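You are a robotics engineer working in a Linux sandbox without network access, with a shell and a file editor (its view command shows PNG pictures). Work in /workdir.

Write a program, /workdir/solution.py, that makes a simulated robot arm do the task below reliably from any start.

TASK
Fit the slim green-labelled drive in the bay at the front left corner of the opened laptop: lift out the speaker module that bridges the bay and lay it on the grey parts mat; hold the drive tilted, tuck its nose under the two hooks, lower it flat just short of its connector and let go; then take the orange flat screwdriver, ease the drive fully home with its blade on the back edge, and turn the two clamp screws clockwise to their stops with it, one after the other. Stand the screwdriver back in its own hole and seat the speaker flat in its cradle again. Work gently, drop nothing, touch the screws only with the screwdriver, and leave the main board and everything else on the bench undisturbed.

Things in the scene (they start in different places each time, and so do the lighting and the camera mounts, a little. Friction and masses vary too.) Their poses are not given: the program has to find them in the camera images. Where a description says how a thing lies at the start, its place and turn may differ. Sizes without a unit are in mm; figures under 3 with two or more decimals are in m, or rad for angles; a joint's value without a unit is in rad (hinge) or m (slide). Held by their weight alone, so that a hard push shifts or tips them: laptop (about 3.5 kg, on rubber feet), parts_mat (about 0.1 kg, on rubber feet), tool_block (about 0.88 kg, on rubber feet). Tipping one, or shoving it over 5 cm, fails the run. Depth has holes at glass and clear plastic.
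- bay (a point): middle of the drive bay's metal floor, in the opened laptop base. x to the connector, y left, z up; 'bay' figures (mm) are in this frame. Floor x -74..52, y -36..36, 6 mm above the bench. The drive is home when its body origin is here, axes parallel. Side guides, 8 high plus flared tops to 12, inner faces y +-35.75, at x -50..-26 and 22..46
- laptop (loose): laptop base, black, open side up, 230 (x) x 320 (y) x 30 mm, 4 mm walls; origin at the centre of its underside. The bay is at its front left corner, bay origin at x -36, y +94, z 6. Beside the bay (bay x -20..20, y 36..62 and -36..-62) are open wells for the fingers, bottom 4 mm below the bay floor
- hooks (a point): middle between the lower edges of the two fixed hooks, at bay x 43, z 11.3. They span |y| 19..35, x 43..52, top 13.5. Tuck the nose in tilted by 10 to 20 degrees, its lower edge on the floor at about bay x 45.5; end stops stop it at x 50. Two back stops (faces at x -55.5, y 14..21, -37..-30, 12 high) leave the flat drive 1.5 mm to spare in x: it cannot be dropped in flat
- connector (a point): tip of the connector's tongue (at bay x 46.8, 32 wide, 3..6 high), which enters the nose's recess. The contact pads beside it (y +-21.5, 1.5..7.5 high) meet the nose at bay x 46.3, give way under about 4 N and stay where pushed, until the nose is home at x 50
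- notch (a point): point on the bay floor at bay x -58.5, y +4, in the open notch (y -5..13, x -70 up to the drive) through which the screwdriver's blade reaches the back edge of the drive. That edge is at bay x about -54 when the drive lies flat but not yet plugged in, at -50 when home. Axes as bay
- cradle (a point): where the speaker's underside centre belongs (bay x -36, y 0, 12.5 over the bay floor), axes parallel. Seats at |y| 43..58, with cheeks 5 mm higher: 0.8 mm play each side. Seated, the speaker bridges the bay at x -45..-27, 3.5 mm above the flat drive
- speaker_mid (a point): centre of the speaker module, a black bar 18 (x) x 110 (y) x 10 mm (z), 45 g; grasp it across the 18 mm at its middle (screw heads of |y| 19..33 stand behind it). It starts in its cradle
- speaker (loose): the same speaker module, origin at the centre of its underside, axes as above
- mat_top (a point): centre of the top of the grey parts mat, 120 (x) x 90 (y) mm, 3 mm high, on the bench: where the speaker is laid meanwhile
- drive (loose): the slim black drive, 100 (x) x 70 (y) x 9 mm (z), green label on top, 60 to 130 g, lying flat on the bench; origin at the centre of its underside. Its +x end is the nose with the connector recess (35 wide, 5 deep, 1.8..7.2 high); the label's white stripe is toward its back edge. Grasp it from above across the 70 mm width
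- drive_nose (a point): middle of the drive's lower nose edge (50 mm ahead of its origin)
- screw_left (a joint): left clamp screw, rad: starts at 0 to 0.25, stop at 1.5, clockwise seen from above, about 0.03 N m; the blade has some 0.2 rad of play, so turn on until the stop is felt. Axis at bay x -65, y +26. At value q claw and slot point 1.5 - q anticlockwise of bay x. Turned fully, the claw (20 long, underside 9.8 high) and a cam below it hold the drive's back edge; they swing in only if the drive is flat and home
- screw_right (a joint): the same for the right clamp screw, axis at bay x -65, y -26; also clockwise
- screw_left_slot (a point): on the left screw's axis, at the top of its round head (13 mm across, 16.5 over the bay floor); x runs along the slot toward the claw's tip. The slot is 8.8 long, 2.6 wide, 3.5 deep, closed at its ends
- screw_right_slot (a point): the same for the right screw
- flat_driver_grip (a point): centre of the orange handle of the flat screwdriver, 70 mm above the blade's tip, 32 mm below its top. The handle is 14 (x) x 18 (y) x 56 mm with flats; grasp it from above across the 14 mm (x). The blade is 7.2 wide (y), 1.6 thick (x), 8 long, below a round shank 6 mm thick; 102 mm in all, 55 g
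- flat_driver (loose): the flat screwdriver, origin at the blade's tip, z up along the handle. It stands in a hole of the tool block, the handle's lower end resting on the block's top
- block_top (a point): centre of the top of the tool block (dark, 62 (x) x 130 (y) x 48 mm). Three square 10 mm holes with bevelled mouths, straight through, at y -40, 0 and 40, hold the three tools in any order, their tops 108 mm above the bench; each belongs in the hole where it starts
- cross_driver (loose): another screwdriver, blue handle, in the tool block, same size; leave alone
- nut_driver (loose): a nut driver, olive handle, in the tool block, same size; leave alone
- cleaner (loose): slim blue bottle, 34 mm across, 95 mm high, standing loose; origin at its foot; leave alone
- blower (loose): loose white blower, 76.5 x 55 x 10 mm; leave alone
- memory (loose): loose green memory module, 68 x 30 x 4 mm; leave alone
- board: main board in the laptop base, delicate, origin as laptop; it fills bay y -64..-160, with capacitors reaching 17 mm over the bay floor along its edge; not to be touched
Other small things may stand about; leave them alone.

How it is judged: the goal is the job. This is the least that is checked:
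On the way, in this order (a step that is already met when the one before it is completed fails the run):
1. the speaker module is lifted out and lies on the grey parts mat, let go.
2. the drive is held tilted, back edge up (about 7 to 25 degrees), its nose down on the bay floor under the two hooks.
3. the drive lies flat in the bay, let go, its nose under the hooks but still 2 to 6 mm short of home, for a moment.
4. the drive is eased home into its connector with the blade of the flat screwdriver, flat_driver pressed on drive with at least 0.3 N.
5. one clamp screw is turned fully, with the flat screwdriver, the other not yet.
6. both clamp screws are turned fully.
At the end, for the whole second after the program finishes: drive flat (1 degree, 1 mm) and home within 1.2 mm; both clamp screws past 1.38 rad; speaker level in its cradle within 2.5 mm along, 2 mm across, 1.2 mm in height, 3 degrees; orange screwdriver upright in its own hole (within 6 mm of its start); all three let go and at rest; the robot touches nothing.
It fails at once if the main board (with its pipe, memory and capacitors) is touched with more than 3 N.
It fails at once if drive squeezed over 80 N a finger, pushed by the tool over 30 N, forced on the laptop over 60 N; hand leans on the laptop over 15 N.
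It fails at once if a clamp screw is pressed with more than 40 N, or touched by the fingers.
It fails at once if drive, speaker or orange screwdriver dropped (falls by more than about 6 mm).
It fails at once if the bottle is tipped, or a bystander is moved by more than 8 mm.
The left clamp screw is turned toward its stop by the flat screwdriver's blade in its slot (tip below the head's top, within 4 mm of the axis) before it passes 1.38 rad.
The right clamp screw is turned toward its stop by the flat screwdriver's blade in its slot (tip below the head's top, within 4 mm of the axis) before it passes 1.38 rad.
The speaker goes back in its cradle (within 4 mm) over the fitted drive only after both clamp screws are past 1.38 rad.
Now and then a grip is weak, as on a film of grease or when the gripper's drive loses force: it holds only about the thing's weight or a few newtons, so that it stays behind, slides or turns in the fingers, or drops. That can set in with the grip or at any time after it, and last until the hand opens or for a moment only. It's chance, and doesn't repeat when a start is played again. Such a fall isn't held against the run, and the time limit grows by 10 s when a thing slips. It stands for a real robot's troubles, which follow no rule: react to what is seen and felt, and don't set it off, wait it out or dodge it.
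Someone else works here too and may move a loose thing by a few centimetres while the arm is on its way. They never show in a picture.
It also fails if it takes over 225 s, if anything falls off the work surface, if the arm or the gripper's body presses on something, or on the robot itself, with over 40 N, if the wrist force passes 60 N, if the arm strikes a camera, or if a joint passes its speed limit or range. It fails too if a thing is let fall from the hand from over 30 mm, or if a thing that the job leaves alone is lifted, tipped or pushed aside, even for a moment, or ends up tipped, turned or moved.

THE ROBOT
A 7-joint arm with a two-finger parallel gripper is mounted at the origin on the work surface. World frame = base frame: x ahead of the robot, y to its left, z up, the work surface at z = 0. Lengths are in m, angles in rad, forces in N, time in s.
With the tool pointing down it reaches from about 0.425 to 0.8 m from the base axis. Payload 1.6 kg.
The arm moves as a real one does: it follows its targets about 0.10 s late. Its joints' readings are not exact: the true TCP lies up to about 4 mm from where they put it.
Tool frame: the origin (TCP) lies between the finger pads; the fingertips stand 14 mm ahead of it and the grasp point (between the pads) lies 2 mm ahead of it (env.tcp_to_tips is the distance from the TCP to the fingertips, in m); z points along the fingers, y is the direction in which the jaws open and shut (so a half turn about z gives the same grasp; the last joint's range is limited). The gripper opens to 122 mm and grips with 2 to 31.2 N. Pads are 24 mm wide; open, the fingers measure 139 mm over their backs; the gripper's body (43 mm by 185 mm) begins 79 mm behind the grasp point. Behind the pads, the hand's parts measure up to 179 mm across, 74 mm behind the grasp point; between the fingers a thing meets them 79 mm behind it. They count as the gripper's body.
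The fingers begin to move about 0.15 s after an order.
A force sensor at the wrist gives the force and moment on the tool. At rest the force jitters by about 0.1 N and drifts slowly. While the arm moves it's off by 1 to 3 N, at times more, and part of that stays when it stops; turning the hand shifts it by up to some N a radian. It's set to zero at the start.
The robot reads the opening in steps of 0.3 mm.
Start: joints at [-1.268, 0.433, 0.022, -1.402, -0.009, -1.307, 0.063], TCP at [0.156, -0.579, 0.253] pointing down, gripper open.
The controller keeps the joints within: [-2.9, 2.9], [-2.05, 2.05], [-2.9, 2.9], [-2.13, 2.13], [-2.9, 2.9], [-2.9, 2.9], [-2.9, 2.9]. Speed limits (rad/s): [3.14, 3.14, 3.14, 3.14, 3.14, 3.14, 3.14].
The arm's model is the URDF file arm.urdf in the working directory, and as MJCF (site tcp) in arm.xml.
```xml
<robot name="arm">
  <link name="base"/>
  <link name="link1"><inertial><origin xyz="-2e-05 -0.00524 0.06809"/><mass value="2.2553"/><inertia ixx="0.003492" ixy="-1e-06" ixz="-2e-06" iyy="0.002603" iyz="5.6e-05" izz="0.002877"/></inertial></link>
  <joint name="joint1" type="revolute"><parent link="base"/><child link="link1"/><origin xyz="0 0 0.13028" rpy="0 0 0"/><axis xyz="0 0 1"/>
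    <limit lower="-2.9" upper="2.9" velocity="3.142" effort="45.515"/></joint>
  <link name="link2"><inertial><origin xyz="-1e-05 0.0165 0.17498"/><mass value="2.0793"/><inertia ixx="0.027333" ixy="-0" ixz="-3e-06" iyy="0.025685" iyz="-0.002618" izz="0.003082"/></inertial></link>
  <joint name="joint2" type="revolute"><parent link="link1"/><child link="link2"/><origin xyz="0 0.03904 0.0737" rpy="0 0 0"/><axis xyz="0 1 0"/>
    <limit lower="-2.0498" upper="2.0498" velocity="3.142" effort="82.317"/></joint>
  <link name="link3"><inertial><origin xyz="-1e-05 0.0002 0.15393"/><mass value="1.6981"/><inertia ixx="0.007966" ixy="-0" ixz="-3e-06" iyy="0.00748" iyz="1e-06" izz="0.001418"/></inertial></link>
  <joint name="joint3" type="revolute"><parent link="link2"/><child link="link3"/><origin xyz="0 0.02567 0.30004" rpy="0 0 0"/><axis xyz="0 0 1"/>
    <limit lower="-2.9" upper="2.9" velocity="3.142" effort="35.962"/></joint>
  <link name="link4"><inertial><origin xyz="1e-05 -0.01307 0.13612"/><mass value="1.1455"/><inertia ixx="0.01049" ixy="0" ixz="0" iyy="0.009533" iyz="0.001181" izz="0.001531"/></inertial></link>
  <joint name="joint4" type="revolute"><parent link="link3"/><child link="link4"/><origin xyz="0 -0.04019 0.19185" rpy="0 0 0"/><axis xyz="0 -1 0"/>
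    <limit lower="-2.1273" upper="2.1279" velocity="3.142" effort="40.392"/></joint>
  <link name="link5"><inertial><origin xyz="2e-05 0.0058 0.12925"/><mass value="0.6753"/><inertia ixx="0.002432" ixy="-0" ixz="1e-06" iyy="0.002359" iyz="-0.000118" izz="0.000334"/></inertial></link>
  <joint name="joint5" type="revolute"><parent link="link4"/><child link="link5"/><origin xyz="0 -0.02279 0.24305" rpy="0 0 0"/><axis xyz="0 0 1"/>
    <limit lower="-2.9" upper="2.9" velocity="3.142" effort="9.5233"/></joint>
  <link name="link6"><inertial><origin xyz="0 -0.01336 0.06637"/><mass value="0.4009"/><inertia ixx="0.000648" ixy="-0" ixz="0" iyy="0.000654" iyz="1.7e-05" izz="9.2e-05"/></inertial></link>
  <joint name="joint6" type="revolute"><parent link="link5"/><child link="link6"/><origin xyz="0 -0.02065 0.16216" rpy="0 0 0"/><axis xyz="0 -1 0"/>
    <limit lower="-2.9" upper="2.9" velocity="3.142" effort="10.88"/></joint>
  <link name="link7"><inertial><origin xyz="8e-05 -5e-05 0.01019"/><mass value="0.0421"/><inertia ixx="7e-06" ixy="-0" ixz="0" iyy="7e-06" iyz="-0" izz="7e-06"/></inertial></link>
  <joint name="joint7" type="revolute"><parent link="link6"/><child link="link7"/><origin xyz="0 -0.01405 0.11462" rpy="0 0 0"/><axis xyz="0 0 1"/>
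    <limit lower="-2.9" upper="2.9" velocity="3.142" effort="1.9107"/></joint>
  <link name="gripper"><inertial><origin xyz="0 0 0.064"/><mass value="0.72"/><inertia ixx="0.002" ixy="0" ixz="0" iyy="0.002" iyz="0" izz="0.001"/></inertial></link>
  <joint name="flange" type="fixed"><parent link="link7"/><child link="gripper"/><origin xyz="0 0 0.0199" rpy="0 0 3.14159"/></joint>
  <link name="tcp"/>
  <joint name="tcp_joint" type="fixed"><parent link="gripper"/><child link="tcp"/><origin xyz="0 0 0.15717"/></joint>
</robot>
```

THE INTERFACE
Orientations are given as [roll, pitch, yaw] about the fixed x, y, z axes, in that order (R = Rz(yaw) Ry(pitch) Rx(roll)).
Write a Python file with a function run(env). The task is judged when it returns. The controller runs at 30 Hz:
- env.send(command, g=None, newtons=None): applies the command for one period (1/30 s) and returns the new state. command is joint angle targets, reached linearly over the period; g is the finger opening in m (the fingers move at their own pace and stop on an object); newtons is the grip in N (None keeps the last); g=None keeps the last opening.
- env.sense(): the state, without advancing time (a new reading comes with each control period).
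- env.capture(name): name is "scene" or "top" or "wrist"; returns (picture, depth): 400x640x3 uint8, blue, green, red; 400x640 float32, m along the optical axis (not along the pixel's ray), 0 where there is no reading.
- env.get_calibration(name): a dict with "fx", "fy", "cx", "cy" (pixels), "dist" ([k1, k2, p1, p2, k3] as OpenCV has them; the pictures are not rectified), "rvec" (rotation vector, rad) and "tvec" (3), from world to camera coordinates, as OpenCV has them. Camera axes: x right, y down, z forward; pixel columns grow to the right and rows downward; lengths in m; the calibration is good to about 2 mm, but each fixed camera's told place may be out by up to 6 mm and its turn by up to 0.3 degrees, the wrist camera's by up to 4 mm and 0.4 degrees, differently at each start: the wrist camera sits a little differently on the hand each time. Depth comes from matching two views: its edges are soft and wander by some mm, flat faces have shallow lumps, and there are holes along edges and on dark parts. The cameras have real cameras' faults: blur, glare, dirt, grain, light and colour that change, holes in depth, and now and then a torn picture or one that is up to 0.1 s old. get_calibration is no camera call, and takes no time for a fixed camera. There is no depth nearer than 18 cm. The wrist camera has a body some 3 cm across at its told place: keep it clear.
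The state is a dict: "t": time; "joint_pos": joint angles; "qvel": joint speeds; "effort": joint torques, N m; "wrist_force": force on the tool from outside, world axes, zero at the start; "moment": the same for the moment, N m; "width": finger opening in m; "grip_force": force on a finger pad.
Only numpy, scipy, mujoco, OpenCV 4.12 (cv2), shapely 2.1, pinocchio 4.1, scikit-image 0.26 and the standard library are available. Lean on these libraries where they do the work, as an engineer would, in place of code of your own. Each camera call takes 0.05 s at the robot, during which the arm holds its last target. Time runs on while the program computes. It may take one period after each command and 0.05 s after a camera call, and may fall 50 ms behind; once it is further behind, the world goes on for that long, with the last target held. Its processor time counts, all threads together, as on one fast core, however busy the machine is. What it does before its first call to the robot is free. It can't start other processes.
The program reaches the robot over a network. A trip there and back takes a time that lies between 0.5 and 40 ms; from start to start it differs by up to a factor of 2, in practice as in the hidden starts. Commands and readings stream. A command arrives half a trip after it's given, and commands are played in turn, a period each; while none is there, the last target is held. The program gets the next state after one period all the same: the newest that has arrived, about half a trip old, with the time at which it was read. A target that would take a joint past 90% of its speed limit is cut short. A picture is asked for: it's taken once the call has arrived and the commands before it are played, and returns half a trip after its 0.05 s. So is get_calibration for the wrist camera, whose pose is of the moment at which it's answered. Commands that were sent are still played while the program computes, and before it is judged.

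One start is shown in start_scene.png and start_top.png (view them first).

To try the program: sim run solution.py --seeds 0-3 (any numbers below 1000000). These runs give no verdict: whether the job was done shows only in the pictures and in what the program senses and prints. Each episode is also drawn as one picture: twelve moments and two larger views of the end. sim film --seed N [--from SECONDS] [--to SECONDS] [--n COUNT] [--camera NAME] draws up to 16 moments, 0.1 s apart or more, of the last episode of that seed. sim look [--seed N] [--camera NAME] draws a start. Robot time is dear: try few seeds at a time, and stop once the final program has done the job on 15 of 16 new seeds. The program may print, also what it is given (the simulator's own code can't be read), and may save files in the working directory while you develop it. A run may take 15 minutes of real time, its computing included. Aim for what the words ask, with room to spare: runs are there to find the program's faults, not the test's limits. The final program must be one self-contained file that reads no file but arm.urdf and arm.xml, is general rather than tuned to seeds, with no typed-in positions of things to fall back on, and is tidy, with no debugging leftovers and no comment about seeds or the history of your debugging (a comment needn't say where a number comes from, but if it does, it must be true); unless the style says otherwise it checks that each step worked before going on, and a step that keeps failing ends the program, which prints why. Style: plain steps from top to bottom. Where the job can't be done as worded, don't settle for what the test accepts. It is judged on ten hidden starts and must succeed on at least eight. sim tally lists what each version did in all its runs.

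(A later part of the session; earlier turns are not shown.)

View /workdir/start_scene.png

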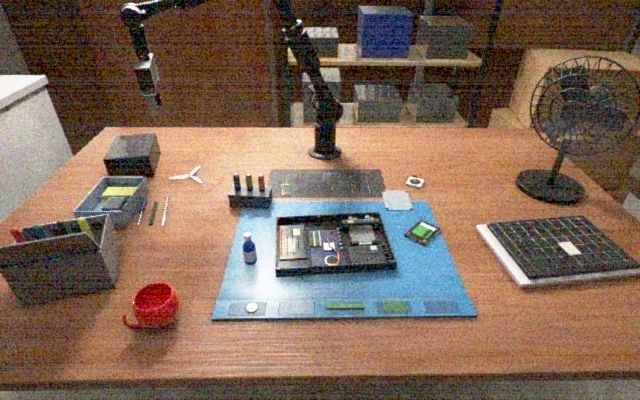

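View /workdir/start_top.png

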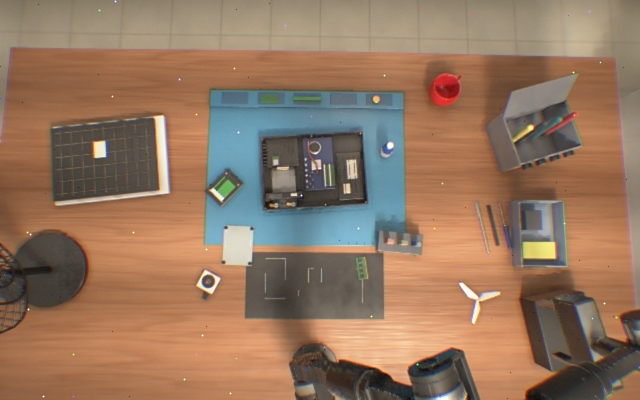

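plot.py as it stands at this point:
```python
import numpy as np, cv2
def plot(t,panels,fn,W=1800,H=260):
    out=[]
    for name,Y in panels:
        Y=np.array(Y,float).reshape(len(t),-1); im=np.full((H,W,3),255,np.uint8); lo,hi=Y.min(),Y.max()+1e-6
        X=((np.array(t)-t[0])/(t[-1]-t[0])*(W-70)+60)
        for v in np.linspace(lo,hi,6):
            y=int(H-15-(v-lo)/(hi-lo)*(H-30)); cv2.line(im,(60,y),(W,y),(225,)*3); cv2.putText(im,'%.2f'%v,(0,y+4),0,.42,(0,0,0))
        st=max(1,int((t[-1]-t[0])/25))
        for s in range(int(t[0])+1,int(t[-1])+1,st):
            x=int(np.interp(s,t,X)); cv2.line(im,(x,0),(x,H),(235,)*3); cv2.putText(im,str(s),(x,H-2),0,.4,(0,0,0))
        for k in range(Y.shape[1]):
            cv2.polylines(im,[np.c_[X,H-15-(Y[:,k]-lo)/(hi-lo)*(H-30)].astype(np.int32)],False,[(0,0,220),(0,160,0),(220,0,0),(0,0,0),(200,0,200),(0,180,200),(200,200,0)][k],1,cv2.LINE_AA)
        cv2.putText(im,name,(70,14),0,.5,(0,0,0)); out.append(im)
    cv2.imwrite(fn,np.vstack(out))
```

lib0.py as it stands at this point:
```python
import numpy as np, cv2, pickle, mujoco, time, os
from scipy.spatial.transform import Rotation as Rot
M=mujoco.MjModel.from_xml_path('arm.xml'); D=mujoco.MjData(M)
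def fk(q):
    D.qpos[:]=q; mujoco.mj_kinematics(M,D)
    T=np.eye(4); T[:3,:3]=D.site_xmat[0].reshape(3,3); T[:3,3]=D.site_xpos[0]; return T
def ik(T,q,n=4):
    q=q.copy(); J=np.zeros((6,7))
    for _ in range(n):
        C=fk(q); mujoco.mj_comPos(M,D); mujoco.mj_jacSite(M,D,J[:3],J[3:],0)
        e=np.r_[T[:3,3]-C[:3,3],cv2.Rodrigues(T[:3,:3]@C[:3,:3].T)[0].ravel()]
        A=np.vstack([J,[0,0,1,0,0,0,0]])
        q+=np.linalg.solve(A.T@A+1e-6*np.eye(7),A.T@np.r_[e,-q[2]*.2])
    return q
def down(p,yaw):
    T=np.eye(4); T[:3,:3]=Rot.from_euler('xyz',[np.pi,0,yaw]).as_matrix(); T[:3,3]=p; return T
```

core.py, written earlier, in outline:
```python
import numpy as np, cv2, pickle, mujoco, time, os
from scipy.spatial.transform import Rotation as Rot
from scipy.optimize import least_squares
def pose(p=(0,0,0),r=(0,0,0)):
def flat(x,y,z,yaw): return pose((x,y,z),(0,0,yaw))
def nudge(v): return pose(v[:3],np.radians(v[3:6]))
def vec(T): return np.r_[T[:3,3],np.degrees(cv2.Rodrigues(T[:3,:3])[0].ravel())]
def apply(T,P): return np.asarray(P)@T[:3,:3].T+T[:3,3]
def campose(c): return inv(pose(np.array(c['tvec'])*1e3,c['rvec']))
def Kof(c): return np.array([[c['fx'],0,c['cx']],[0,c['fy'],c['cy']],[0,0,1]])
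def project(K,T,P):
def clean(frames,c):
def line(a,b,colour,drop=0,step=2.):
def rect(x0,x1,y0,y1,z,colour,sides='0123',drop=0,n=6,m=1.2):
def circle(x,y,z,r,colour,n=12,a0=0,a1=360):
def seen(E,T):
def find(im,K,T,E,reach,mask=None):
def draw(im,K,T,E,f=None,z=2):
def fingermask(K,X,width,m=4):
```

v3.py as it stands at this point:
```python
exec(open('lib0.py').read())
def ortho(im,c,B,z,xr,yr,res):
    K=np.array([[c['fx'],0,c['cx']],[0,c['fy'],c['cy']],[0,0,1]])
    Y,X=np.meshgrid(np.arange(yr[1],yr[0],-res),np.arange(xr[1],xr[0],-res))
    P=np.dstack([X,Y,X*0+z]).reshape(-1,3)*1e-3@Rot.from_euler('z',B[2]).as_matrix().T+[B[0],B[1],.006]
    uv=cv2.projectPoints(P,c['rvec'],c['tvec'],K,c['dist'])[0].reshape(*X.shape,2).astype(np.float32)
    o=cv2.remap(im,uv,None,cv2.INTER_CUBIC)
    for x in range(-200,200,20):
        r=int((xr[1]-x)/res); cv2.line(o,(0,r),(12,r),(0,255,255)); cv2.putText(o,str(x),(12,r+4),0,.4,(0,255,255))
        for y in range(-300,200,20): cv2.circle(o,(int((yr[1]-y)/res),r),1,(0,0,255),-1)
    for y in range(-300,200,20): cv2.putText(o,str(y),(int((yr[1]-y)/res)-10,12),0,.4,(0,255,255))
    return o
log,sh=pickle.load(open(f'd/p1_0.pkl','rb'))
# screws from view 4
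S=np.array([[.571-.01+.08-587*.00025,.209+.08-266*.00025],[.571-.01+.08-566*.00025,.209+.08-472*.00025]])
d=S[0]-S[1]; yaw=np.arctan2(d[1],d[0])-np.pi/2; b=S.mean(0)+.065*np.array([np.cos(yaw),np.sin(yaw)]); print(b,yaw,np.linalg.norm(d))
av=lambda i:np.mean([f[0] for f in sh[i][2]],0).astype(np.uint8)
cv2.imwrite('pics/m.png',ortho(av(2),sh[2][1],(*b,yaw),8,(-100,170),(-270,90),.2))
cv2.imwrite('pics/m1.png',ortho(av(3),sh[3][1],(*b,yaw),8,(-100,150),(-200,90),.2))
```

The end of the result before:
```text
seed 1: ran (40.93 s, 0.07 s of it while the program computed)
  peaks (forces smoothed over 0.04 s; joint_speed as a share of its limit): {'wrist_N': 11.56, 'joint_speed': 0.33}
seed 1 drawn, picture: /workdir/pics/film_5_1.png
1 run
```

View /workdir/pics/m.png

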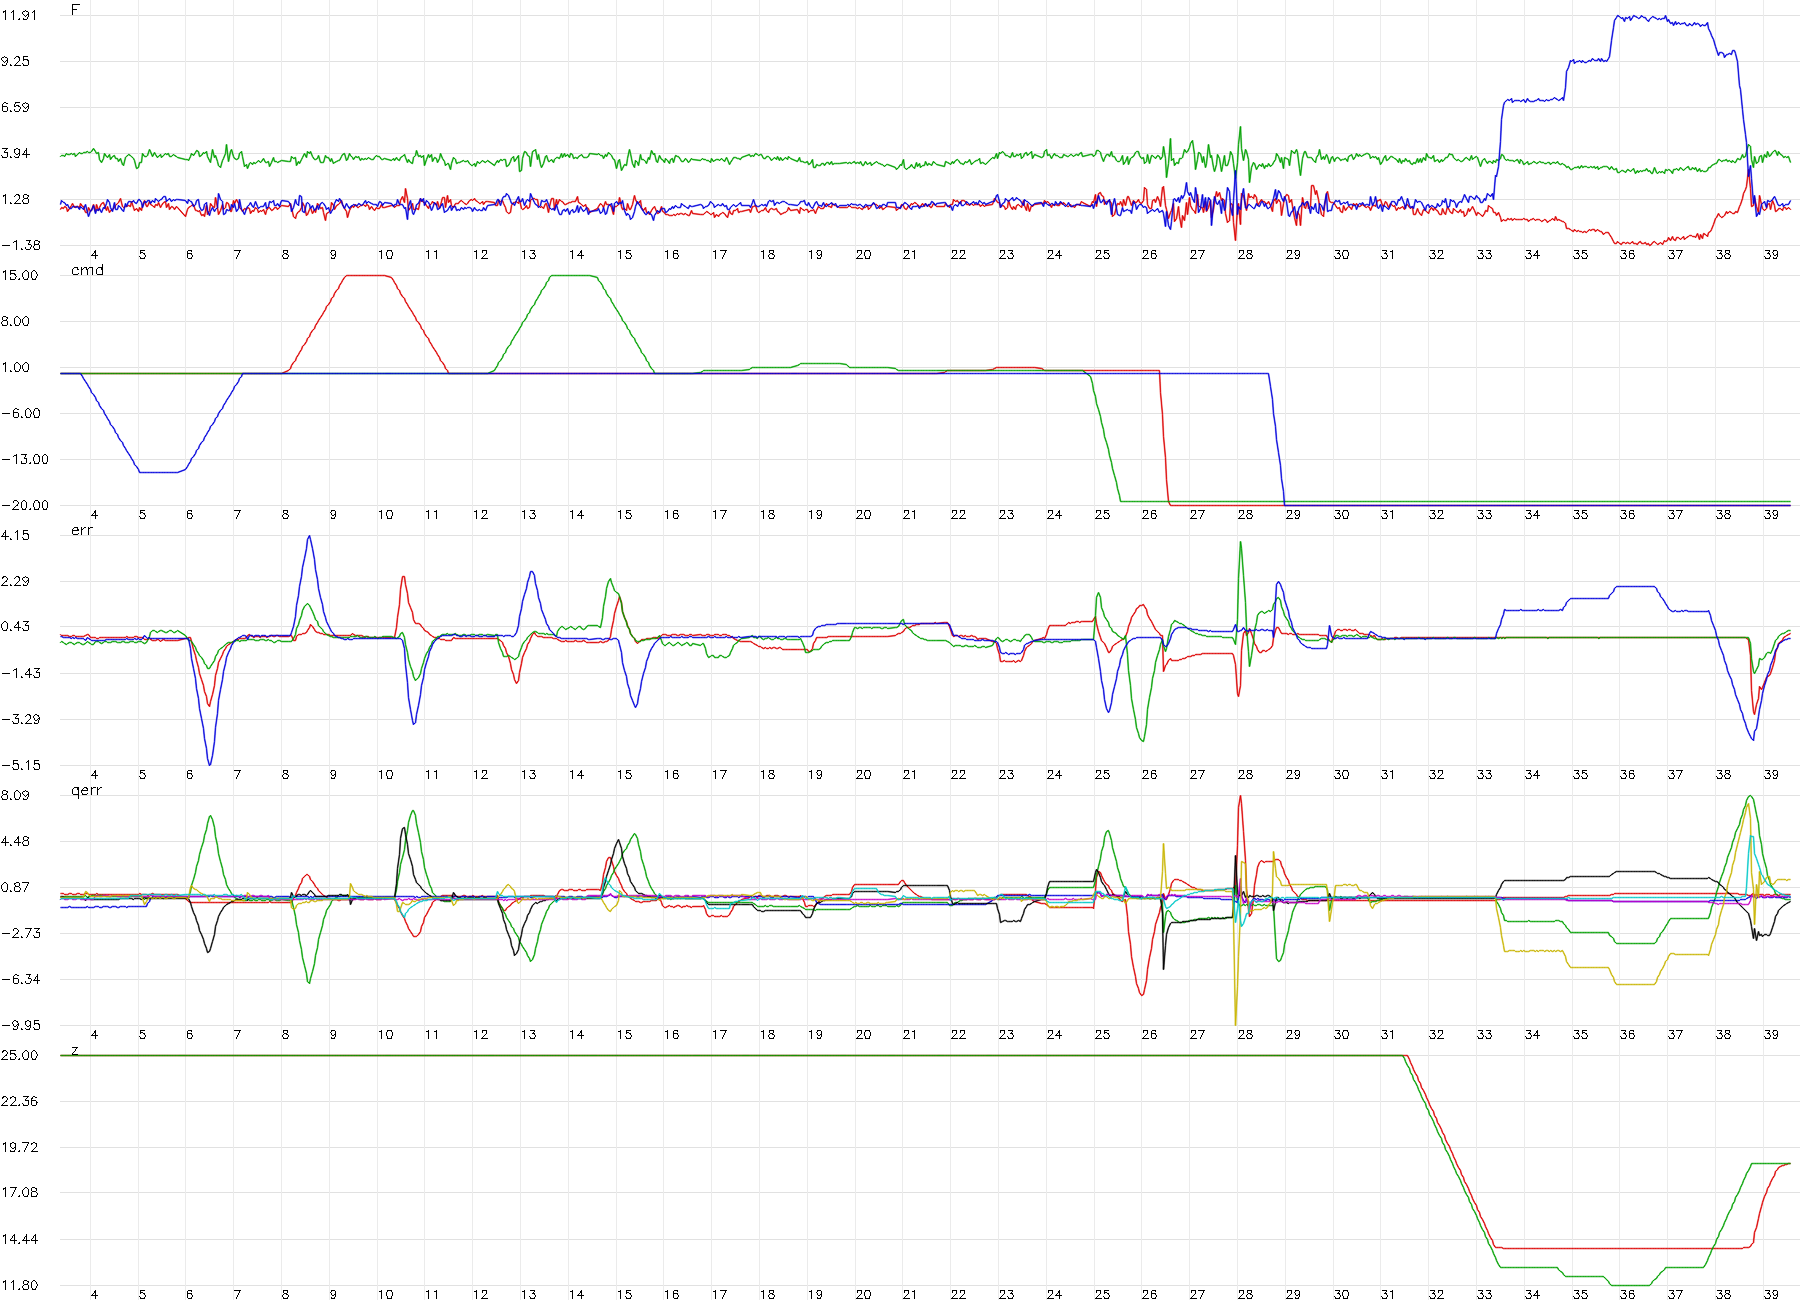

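```bash
cd /workdir; cat > id.py <<'E'
from plot import *; import pickle,mujoco
from lib0 import fk,M,D
np.set_printoptions(suppress=True,linewidth=200,precision=3)
def grav(q):
    D.qpos[:]=q; D.qvel[:]=0; mujoco.mj_forward(M,D); return D.qfrc_bias.copy()
for f in ('p1_0','p1_1','p2'):
    log,sh=pickle.load(open(f'd/{f}.pkl','rb'))
    t=np.array([s['t'] for q,s in log]); Q=np.array([s['joint_pos'] for q,s in log]); C=np.array([q for q,s in log]); V=np.array([s['qvel'] for q,s in log])
    G=np.array([grav(q) for q in Q]); Tq=np.array([s['effort'] for q,s in log])-G
    for j in range(7):
        o=(abs(V[:,j])>.012)&(t<33)
        if o.sum()>30:
            A=np.c_[np.sign(V[o,j]),V[o,j],np.sign(V[o,j])*abs(G[o,j]),np.ones(o.sum())]; x=np.linalg.lstsq(A[:,[0,1,3]],Tq[o,j],rcond=None)[0]; print(f,j,x,np.std(Tq[o,j]-A[:,[0,1,3]]@x).round(3),o.sum(), np.linalg.lstsq(A,Tq[o,j],rcond=None)[0])
Cd=np.vstack([C[:3],C[:-3]]); e=(Cd-Q)*1e3; k=t>3.5
plot(t[k],[('tq%d / e'%j,np.c_[Tq[k,j]/s,e[k,j]]) for j,s in ((0,.5),(1,1),(3,.5),(5,.1),(2,.3))],'pics/m.png')
a=np.searchsorted(t,34.3); b=np.searchsorted(t,36.4); print((Tq[b:b+10].mean(0)-Tq[a:a+10].mean(0))/(e[b:b+10].mean(0)-e[a:a+10].mean(0))*1e3)
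for j in (0,1,3,5):
    k=(t>4)&(t<25); I=np.cumsum(e[:,j])/30; n=3
    A=np.c_[e[n:,j]-e[:-n,j],I[n:]-I[:-n]][k[n:]]; y=(Tq[n:,j]-Tq[:-n,j])[k[n:]]; print(j,np.linalg.lstsq(A,y,rcond=None)[0]*1e3)
E
python3 id.py
```

View /workdir/pics/m.png

```text
p1_0 0 [1.711 0.043 0.009] 0.667 255 [1.711 0.043 0.    0.009]
p1_0 1 [6.748 3.57  0.054] 1.254 296 [-1.488  6.115  0.391 -0.199]
p1_0 2 [  1.31  -13.496   0.096] 0.901 58 [  1.565 -12.637  -0.266   0.105]
p1_0 3 [ 2.314 -0.05   0.02 ] 0.28 352 [ 1.306  0.125  0.129 -0.02 ]
p1_0 4 [0.061 0.084 0.175] 0.221 31 [-0.534  0.015  1.888  0.171]
p1_0 5 [ 0.284  0.011 -0.005] 0.068 228 [ 0.282  0.012  0.327 -0.004]
p1_0 6 [ 0.079  0.    -0.   ] 0.006 420 [    0.08      0.    -5363.038    -0.   ]
p1_1 0 [ 0.421 -0.035  1.309] 0.596 257 [ 0.421 -0.035  0.     1.309]
p1_1 1 [6.102 4.161 0.117] 1.244 316 [1.792 1.46  0.25  0.033]
p1_1 2 [  1.278 -12.209   0.081] 0.676 50 [  3.062 -11.643  -2.174   0.245]
p1_1 3 [ 2.181  0.303 -0.033] 0.362 353 [ 1.478  0.348  0.095 -0.037]
p1_1 5 [ 0.278  0.073 -0.02 ] 0.068 347 [ 0.28   0.074 -0.46  -0.02 ]
p1_1 6 [ 0.078  0.001 -0.   ] 0.01 428 [   0.078    0.001 -376.641   -0.   ]
p2 0 [1.561 0.278 0.008] 0.64 261 [1.561 0.278 0.    0.008]
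p2 1 [ 6.982 -5.518 -0.065] 1.089 320 [1.251 2.637 0.274 0.083]
p2 3 [ 2.195  0.539 -0.   ] 0.367 323 [ 1.258  0.595  0.132 -0.008]
p2 5 [ 0.28  -0.352  0.011] 0.078 383 [ 0.282 -0.203 -1.627  0.008]
p2 6 [0.071 0.025 0.006] 0.023 224 [     0.071      0.095 -68165.378      0.006]
[-10.759 779.818 -14.823 475.227  -2.175 165.978   5.857]
0 [ 335.841 1209.761]
1 [1056.8   3450.305]
3 [ 488.778 1767.474]
5 [ 162.597 1155.055]
```

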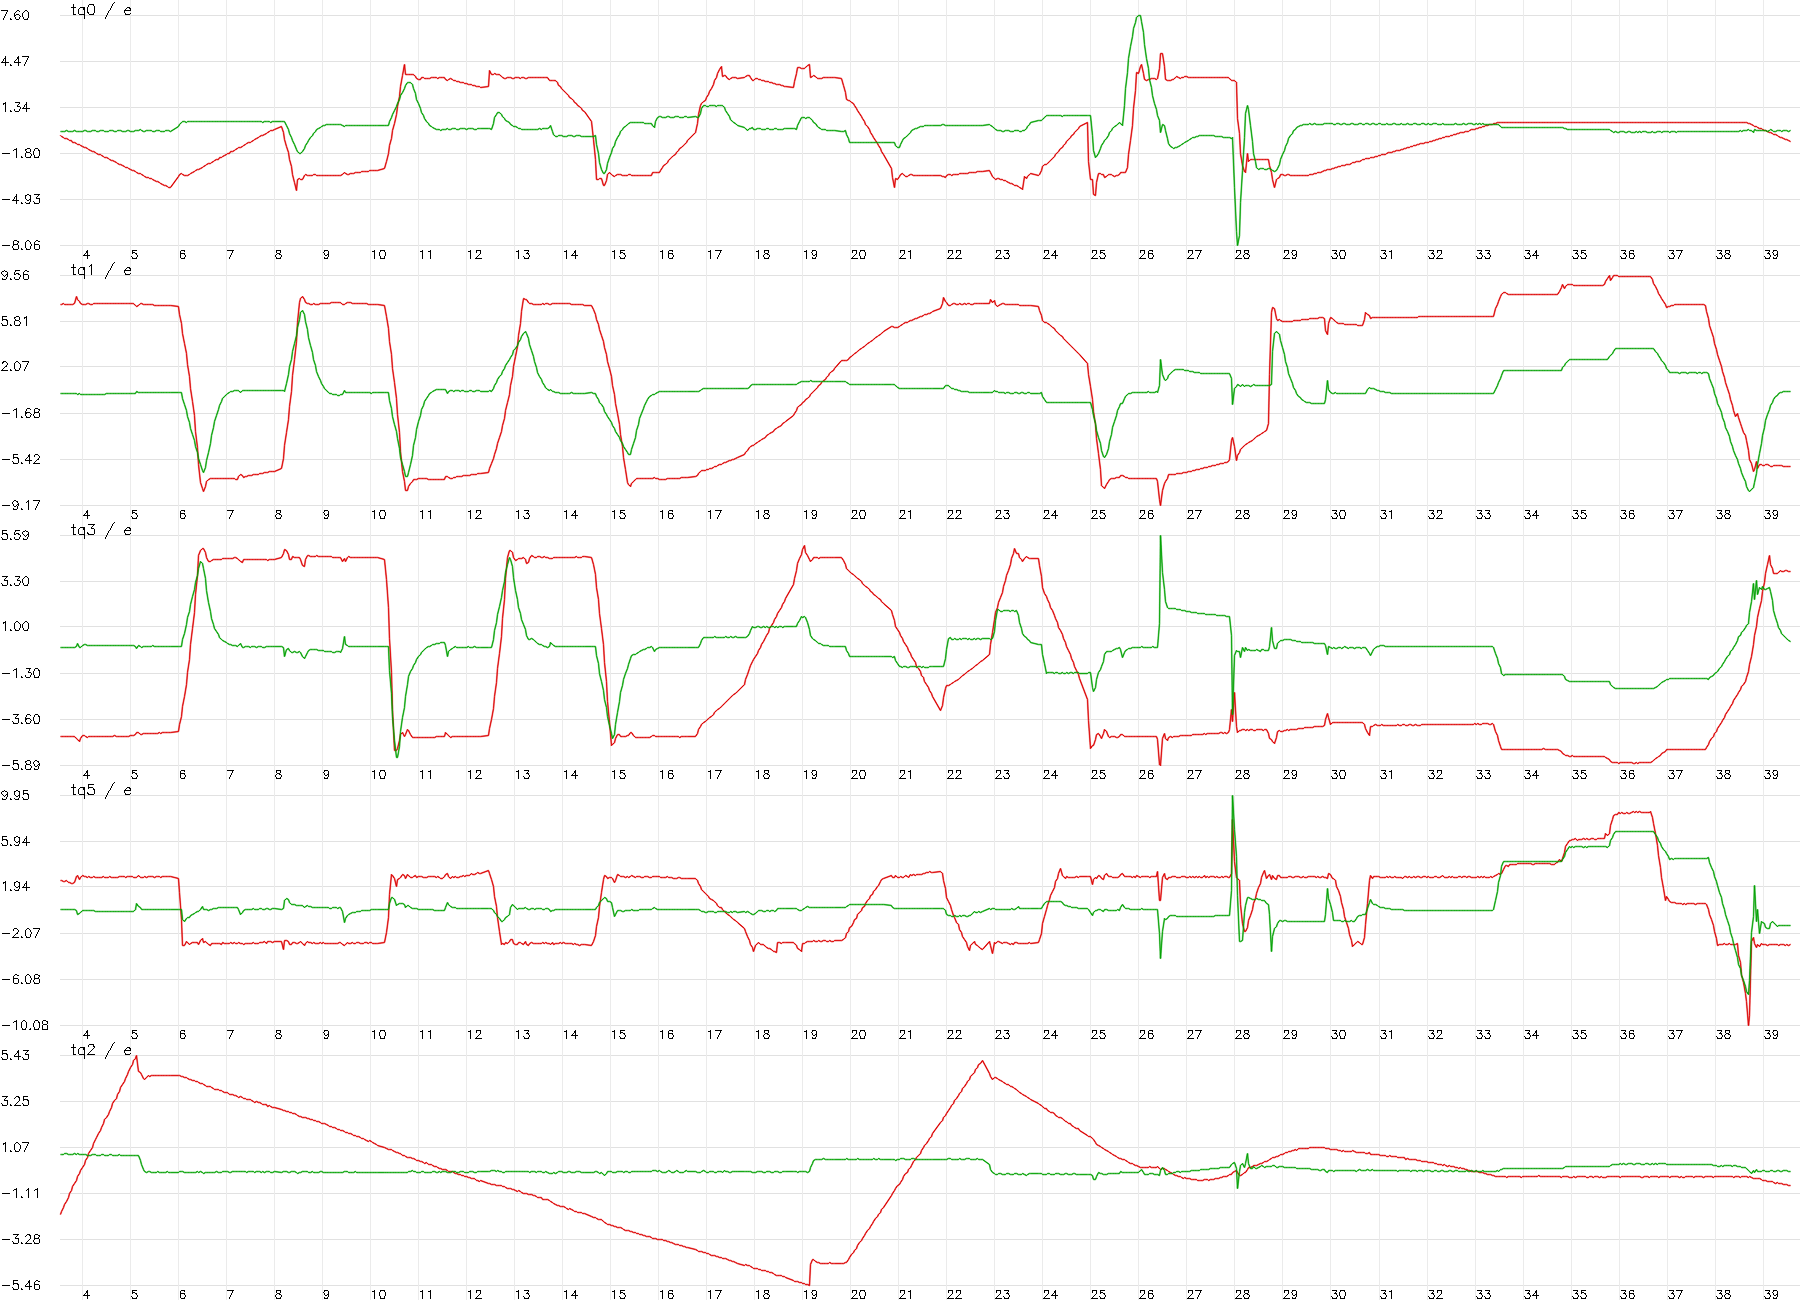

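```bash
cd /workdir; cat > v4.py <<'E'
from core import *
from lib0 import fk as fk0
def fk(q): T=fk0(q); T[:3,3]*=1e3; return T
def ortho(im,K,T,z,hx,hy,res,step=10):
    Y,X=np.meshgrid(np.arange(hy,-hy,-res),np.arange(hx,-hx,-res))
    o=np.clip(cv2.remap(im,project(K,T,np.dstack([X,Y,X*0+z])).astype(np.float32),None,cv2.INTER_CUBIC),0,255).astype(np.uint8)
    for x in range(-200,200,step):
        r=int((hx-x)/res); cv2.putText(o,str(x),(2,r+4),0,.4,(0,255,255))
        for y in range(-300,200,step): cv2.circle(o,(int((hy-y)/res),r),1,(0,0,255),-1)
    for y in range(-300,200,step): cv2.putText(o,str(y),(int((hy-y)/res)-10,12),0,.4,(0,255,255))
    return o
if __name__=='__main__':
    log,sh=pickle.load(open('d/p1_0.pkl','rb'))
    def view(i):
        s,c,fr=sh[i]; H=fk(s['joint_pos']); return clean([f[0] for f in fr],c),Kof(c),inv(H@nudge([1.544,1.51,-0.083,-0.126,0.129,-0.434])@inv(H)@campose(c))
    def back(v,px,z):
        C=inv(v[2]); d=C[:3,:3]@inv(v[1])@np.r_[px,1]; return C[:3,3]+d*(z-C[2,3])/d[2]
    v=view(7); P=[back(v,p,9) for p in ((275,162),(388,168),(380,244),(275,242))]; c=np.mean(P,0); d=P[1]+P[2]-P[0]-P[3]
    a=ortho(v[0],v[1],v[2]@flat(c[0],c[1],0,np.arctan2(d[1],d[0])),9,65,48,.14)
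    v=view(8); P=[back(v,p,3) for p in ((270,116),(396,119),(383,271),(271,269))]; c=np.mean(P,0); d=P[0]+P[1]-P[2]-P[3]
    b=ortho(v[0],v[1],v[2]@flat(c[0],c[1],0,np.arctan2(d[1],d[0])),3,65,50,.14)
    v=view(5); c=ortho(v[0],v[1],v[2]@nudge([563.259,202.387,5.822,0.44,-0.147,6.218])@flat(-36,0,0,np.pi/2),22.5,65,20,.14)
    cv2.imwrite('pics/m.png',np.hstack([a,b,c]))
    l2,s2=pickle.load(open('d/p1_1.pkl','rb'))
    cv2.imwrite('pics/m1.png',np.hstack([cv2.resize(clean([f[0] for f in s[1][2]],s[1][1])[10:260,200:460],None,fx=3.5,fy=3.5,interpolation=cv2.INTER_CUBIC) for s in (sh,s2)]))
E
python3 v4.py
```

View /workdir/pics/m.png

View /workdir/pics/m1.png

```text
[ WARN:0@0.718] global loadsave.cpp:1063 imwrite_ Unsupported depth image for selected encoder is fallbacked to CV_8U.
```

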